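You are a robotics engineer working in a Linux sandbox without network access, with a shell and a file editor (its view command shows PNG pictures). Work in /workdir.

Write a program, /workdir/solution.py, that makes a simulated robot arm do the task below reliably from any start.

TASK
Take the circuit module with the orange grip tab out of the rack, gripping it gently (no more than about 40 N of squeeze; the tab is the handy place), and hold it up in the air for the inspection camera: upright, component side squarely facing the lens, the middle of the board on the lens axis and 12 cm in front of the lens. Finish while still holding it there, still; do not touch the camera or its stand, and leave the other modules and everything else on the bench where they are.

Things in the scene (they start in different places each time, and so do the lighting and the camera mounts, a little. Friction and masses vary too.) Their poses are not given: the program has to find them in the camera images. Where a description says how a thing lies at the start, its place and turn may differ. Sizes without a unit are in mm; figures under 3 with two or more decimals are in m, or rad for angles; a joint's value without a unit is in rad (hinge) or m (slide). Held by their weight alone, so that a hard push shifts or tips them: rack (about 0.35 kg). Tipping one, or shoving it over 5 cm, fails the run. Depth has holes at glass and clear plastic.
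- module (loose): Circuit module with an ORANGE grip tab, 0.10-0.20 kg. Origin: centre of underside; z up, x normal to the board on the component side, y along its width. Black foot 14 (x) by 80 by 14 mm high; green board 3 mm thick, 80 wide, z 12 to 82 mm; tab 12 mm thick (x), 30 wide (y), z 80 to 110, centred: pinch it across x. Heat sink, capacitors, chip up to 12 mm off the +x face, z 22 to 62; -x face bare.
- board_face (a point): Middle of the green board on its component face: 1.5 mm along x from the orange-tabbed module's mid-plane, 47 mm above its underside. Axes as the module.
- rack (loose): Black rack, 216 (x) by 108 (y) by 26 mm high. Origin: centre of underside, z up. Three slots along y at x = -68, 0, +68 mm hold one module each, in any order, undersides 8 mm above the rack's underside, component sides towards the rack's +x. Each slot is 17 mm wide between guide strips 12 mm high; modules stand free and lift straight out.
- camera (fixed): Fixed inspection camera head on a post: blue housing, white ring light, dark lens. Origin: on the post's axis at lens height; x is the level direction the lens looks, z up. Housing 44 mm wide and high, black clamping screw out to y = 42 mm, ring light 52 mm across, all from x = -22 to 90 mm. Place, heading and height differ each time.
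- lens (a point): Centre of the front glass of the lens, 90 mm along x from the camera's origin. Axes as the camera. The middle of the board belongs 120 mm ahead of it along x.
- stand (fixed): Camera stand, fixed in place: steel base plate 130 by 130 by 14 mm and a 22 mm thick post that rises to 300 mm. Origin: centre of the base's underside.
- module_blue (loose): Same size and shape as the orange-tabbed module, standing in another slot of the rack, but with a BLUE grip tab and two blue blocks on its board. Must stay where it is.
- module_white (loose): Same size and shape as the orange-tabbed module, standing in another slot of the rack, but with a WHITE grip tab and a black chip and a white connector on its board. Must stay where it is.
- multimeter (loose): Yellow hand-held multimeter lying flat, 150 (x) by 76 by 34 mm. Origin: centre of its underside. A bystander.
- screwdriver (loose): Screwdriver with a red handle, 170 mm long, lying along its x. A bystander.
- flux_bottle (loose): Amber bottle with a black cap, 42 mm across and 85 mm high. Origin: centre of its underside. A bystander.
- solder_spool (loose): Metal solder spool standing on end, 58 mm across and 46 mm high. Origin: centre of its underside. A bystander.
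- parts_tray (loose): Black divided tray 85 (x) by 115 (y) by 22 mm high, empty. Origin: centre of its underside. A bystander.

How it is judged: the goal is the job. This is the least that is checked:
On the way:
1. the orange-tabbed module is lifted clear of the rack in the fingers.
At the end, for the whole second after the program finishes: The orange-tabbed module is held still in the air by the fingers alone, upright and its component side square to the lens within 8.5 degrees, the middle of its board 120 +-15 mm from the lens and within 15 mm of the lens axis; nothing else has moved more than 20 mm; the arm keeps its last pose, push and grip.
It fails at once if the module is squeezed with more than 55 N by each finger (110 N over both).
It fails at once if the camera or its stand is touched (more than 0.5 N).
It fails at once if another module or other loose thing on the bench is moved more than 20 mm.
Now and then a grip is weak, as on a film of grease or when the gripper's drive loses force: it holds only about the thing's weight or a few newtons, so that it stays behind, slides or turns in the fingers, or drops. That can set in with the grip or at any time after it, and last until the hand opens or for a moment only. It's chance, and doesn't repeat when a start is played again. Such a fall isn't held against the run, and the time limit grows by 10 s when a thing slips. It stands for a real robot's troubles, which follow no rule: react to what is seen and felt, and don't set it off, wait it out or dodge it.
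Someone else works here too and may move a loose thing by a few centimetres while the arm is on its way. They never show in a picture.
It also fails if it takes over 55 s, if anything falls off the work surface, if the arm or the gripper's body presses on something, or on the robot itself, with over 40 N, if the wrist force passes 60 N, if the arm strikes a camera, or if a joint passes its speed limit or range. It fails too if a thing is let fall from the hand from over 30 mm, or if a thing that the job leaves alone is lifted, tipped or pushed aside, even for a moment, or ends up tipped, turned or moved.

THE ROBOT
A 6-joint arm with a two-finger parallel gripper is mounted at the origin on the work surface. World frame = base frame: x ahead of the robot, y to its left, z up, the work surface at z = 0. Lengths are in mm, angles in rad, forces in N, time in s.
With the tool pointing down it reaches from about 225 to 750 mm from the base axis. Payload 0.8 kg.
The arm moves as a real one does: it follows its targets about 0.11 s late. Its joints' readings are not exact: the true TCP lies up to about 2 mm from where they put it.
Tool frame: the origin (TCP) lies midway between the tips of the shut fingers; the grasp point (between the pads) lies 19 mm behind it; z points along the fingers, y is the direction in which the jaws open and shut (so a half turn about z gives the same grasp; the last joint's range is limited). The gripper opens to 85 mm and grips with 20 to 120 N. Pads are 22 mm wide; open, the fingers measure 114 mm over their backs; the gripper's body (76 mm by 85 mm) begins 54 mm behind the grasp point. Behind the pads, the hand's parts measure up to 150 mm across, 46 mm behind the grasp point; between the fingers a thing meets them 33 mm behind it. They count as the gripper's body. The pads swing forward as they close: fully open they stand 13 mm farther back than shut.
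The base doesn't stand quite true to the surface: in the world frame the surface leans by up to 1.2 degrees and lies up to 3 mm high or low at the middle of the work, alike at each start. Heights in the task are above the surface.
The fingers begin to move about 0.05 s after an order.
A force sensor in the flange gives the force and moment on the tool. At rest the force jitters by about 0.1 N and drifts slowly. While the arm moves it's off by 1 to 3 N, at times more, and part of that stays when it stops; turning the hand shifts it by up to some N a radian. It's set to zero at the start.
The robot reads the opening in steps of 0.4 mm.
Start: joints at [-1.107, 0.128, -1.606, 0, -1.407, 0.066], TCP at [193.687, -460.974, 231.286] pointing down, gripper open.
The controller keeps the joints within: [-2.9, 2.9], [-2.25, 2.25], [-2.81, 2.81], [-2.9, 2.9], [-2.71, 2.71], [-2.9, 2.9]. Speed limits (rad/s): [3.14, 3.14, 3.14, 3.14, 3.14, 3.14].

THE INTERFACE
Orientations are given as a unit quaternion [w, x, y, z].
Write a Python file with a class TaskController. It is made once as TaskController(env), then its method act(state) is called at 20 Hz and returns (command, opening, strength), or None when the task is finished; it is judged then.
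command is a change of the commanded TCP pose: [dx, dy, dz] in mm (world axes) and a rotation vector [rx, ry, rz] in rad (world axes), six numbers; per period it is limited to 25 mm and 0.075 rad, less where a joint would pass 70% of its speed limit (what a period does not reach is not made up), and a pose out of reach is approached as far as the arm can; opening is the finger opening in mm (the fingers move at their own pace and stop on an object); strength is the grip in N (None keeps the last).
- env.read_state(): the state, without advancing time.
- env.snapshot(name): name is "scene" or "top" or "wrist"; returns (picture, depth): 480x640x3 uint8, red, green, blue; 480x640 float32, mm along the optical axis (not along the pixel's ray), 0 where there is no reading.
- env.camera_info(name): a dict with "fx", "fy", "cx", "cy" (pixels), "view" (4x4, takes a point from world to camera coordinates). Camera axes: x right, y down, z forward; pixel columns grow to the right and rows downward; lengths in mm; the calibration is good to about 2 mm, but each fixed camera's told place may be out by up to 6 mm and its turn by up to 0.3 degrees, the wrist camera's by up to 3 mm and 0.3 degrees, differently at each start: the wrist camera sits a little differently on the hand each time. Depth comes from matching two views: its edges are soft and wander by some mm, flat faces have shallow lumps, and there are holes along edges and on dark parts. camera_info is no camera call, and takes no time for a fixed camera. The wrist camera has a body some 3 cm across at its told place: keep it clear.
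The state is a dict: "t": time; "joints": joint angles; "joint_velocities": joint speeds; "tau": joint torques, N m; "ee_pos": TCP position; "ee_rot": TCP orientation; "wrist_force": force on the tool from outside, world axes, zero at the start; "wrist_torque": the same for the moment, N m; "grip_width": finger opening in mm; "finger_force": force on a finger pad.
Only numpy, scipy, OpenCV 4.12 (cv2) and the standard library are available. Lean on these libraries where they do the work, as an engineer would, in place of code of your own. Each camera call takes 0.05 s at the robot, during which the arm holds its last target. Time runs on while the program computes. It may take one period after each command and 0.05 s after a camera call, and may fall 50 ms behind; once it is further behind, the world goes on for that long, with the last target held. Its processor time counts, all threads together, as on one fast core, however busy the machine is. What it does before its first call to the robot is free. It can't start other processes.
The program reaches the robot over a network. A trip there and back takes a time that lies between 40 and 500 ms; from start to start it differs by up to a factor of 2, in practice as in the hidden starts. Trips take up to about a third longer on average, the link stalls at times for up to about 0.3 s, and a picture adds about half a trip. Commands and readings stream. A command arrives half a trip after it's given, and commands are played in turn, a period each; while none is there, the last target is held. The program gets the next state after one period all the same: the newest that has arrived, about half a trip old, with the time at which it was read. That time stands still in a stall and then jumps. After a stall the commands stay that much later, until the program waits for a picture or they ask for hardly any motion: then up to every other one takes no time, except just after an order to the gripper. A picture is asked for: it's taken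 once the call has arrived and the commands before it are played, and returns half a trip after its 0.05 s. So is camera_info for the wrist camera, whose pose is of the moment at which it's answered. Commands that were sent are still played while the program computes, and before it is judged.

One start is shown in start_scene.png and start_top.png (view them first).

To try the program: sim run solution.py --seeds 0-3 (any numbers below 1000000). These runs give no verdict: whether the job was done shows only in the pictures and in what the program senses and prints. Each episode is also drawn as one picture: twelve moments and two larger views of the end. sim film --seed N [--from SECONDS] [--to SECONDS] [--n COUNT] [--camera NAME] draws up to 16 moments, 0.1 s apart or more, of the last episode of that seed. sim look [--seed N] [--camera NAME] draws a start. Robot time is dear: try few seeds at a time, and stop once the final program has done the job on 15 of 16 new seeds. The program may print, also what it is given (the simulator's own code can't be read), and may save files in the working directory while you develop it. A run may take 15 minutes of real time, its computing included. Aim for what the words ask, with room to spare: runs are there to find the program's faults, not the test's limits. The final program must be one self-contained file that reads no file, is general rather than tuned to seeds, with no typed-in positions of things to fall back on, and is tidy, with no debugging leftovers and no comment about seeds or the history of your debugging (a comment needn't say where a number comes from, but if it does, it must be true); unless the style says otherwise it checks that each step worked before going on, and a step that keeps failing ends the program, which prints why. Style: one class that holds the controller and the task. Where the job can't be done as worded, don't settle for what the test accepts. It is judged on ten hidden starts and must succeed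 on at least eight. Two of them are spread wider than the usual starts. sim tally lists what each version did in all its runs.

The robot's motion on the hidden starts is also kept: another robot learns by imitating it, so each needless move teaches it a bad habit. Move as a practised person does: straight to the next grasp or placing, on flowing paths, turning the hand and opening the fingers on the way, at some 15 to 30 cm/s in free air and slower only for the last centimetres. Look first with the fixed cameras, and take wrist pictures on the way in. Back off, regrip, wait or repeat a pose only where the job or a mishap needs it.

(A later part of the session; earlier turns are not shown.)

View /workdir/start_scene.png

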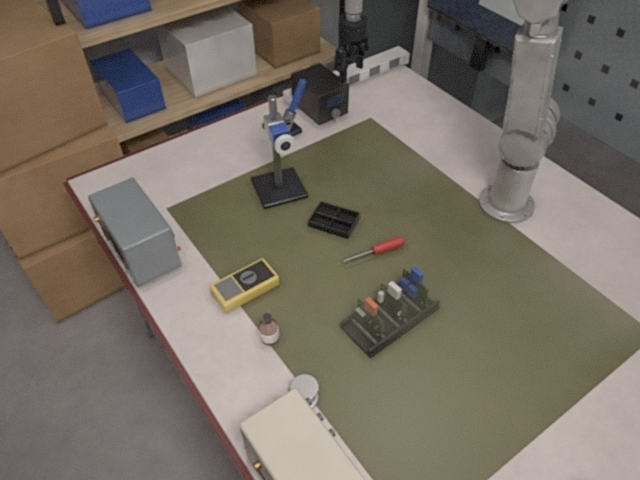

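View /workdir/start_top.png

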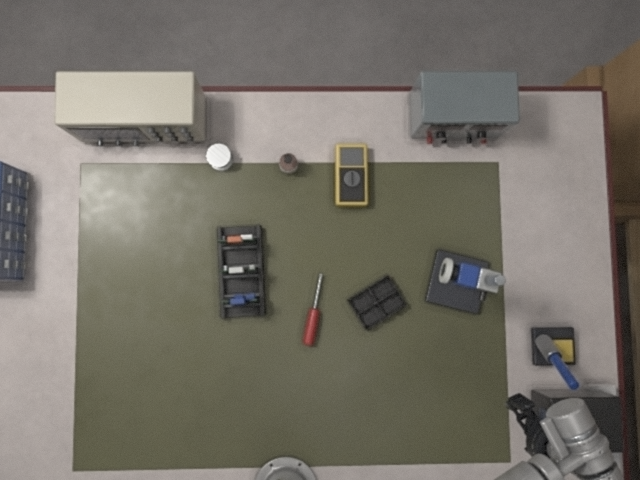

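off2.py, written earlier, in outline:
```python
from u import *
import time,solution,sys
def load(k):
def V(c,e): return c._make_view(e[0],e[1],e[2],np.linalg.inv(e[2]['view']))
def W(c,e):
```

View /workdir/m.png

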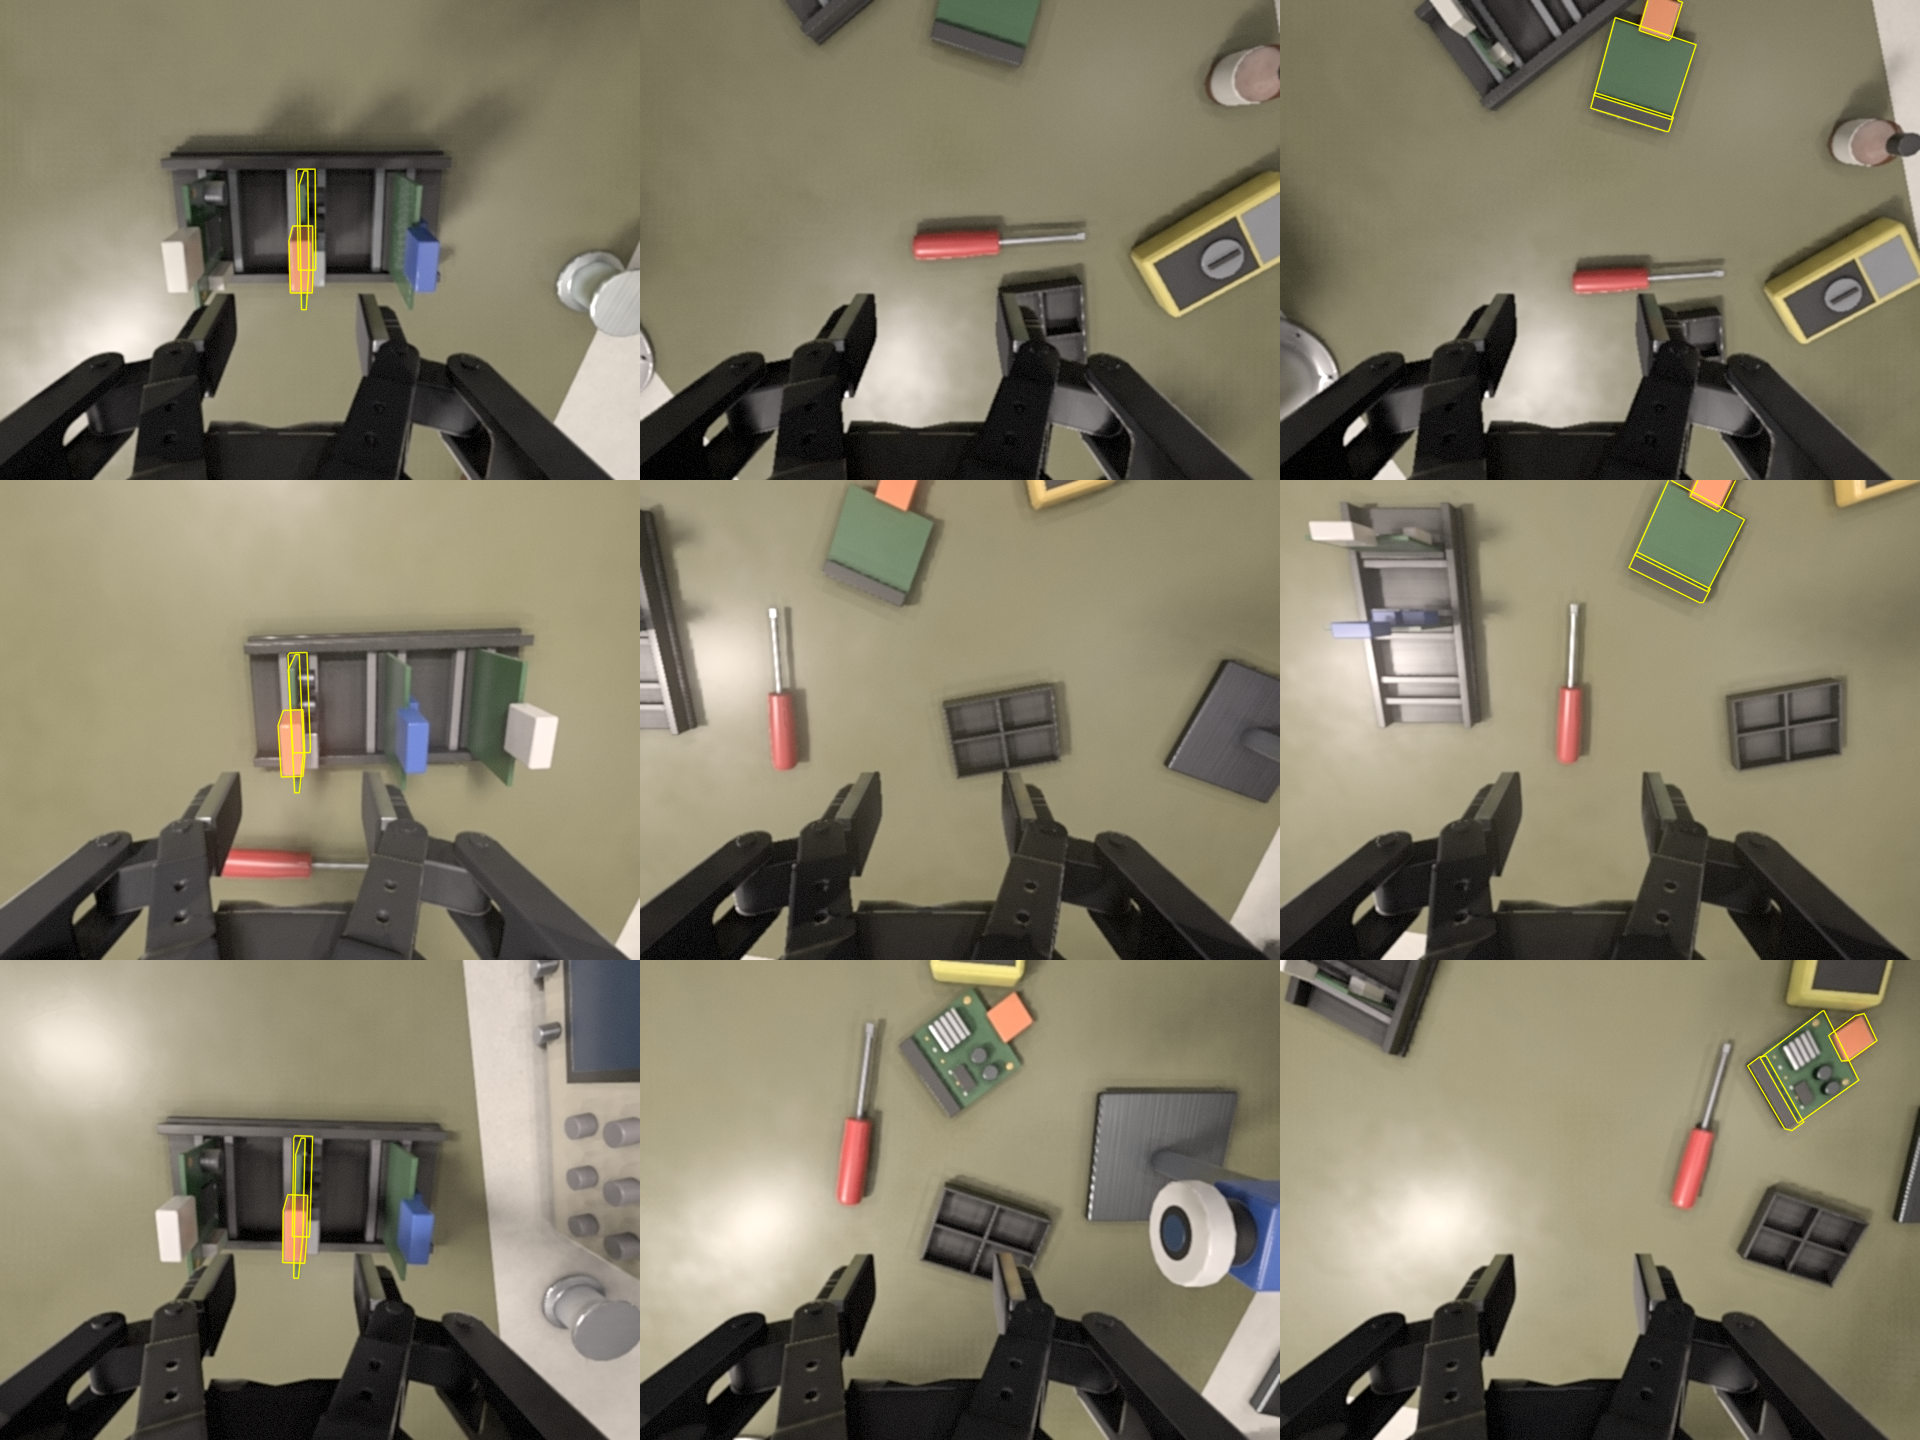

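```bash
cd /workdir; cat > a4.py <<'E'
from off2 import *
out=[]
for k in (87869,41686,82015):
    c,P,L,F=load(k); c._say=lambda *a:0
    for i in (1,2):
        W(c,P[i]); m=c._colour(c.view,c.ORANGE); B=c._tab_blobs(c.view)
        if B:
            v,u=np.argwhere(B[0]).mean(0).astype(int); v=max(v,50)
            im=P[i][0][...,::-1].copy(); a=cv2.resize(im[v-50:v+50,u-50:u+50],(400,400),interpolation=cv2.INTER_NEAREST); mm=cv2.resize(m[v-50:v+50,u-50:u+50].astype(np.uint8),(400,400),interpolation=cv2.INTER_NEAREST)
            cv2.drawContours(a,cv2.findContours(mm,cv2.RETR_LIST,1)[0],-1,(255,0,0),1); out.append(a)
    W(c,P[5]); c.module=c._find_module(); cl=c._clutter(c.module); print(k,len(cl))
    for g in c._side_grasps():
        if g[2,2]>-.45: continue
        l=c._apply(np.linalg.inv(g),cl)
        print(np.degrees(np.arccos(-g[2,2])).round(),g[2,0].round(2),[int(np.all((l>a)&(l<b),1).sum()) for a,b in [*c.FINGERS,*c.HAND]],[c._has_room(c._moved(g,z=-b),cl) for b in (0,25,50,100)],[c._joints(c._moved(g,z=-b)) for b in (0,100)])
cv2.imwrite('m.png',np.hstack(out))
E
python3 a4.py
```

View /workdir/m.png

```text
0.0 lensfit 0.9342325609854925
87869 11699
46.0 0.72 [0, 0, 0, 0, 0, 0] [np.True_, np.True_, np.True_, np.True_] [array([ 0.48,  1.29, -0.59, -0.31, -2.01,  2.71]), None]
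31.0 0.52 [0, 0, 6, 0, 0, 0] [np.False_, np.False_, np.False_, np.True_] [array([ 0.45,  1.01, -0.96, -0.21, -1.67,  2.74]), array([ 0.48,  1.11, -0.6 , -0.21, -1.93,  2.71])]
61.0 0.88 [0, 0, 0, 0, 0, 107] [np.False_, np.False_, np.False_, np.False_] [None, None]
46.0 -0.72 [0, 0, 0, 0, 0, 0] [np.True_, np.True_, np.True_, np.True_] [array([ 0.48,  1.29, -0.59, -0.31, -2.01, -0.43]), None]
16.0 0.28 [0, 0, 5, 0, 0, 0] [np.False_, np.False_, np.False_, np.True_] [array([ 0.4 ,  0.8 , -1.25, -0.12, -1.36,  2.7 ]), array([ 0.42,  0.76, -1.08, -0.11, -1.56,  2.69])]
31.0 -0.52 [0, 0, 6, 0, 0, 0] [np.False_, np.False_, np.False_, np.True_] [array([ 0.45,  1.01, -0.96, -0.21, -1.67, -0.4 ]), array([ 0.48,  1.11, -0.6 , -0.21, -1.93, -0.43])]
61.0 -0.88 [0, 0, 0, 0, 0, 107] [False, False, np.False_, np.False_] [None, None]
16.0 -0.28 [0, 0, 5, 0, 0, 0] [np.False_, np.False_, np.False_, np.True_] [array([ 0.4 ,  0.8 , -1.25, -0.12, -1.36, -0.44]), array([ 0.42,  0.76, -1.08, -0.11, -1.56, -0.45])]
0.0 lensfit 0.36066890118513584
41686 15028
45.0 0.71 [0, 0, 0, 0, 0, 0] [np.True_, np.True_, np.True_, np.True_] [None, None]
30.0 0.5 [0, 0, 0, 0, 0, 0] [np.True_, np.True_, np.True_, np.True_] [None, None]
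60.0 0.87 [0, 0, 0, 9, 0, 0] [np.False_, np.False_, np.False_, np.False_] [None, None]
45.0 -0.71 [0, 0, 0, 0, 9, 0] [np.False_, np.True_, np.True_, np.True_] [None, None]
15.0 0.26 [0, 0, 0, 0, 0, 0] [np.True_, np.True_, np.True_, np.True_] [None, None]
30.0 -0.5 [0, 0, 0, 0, 0, 0] [np.True_, np.True_, np.True_, np.True_] [array([-0.03,  1.23, -0.55,  0.09, -1.88,  0.21]), None]
60.0 -0.87 [0, 0, 0, 9, 28, 0] [False, False, np.False_, np.False_] [None, None]
15.0 -0.26 [0, 0, 0, 0, 0, 0] [np.True_, np.True_, np.True_, np.True_] [array([-0.01,  0.92, -1.01,  0.04, -1.46,  0.21]), array([-0.02,  0.92, -0.8 ,  0.04, -1.68,  0.21])]
0.0 lensfit 0.44457099067136596
82015 10117
47.0 0.73 [65, 0, 0, 0, 0, 8] [np.False_, np.False_, np.True_, np.True_] [None, None]
32.0 0.53 [55, 0, 0, 0, 0, 0] [np.False_, np.False_, np.True_, np.True_] [array([-0.32,  1.24, -0.52,  0.22, -1.89, -2.78]), None]
62.0 0.88 [54, 0, 2, 0, 0, 646] [False, np.False_, np.False_, np.False_] [None, None]
47.0 -0.73 [0, 65, 0, 0, 0, 8] [np.False_, np.False_, np.True_, np.False_] [None, None]
17.0 0.29 [27, 0, 0, 0, 0, 0] [np.False_, np.False_, np.True_, np.True_] [array([-0.28,  0.94, -0.98,  0.14, -1.49, -2.79]), array([-0.3 ,  0.95, -0.75,  0.13, -1.71, -2.77])]
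32.0 -0.53 [0, 55, 0, 0, 0, 0] [np.False_, np.False_, np.True_, np.True_] [array([-0.32,  1.24, -0.52,  0.22, -1.89,  0.36]), None]
62.0 -0.88 [0, 54, 2, 0, 0, 646] [False, False, False, np.False_] [None, None]
17.0 -0.29 [0, 27, 0, 0, 0, 0] [np.False_, np.False_, np.True_, np.True_] [array([-0.28,  0.94, -0.98,  0.14, -1.49,  0.36]), array([-0.3 ,  0.95, -0.75,  0.13, -1.71,  0.37])]
```

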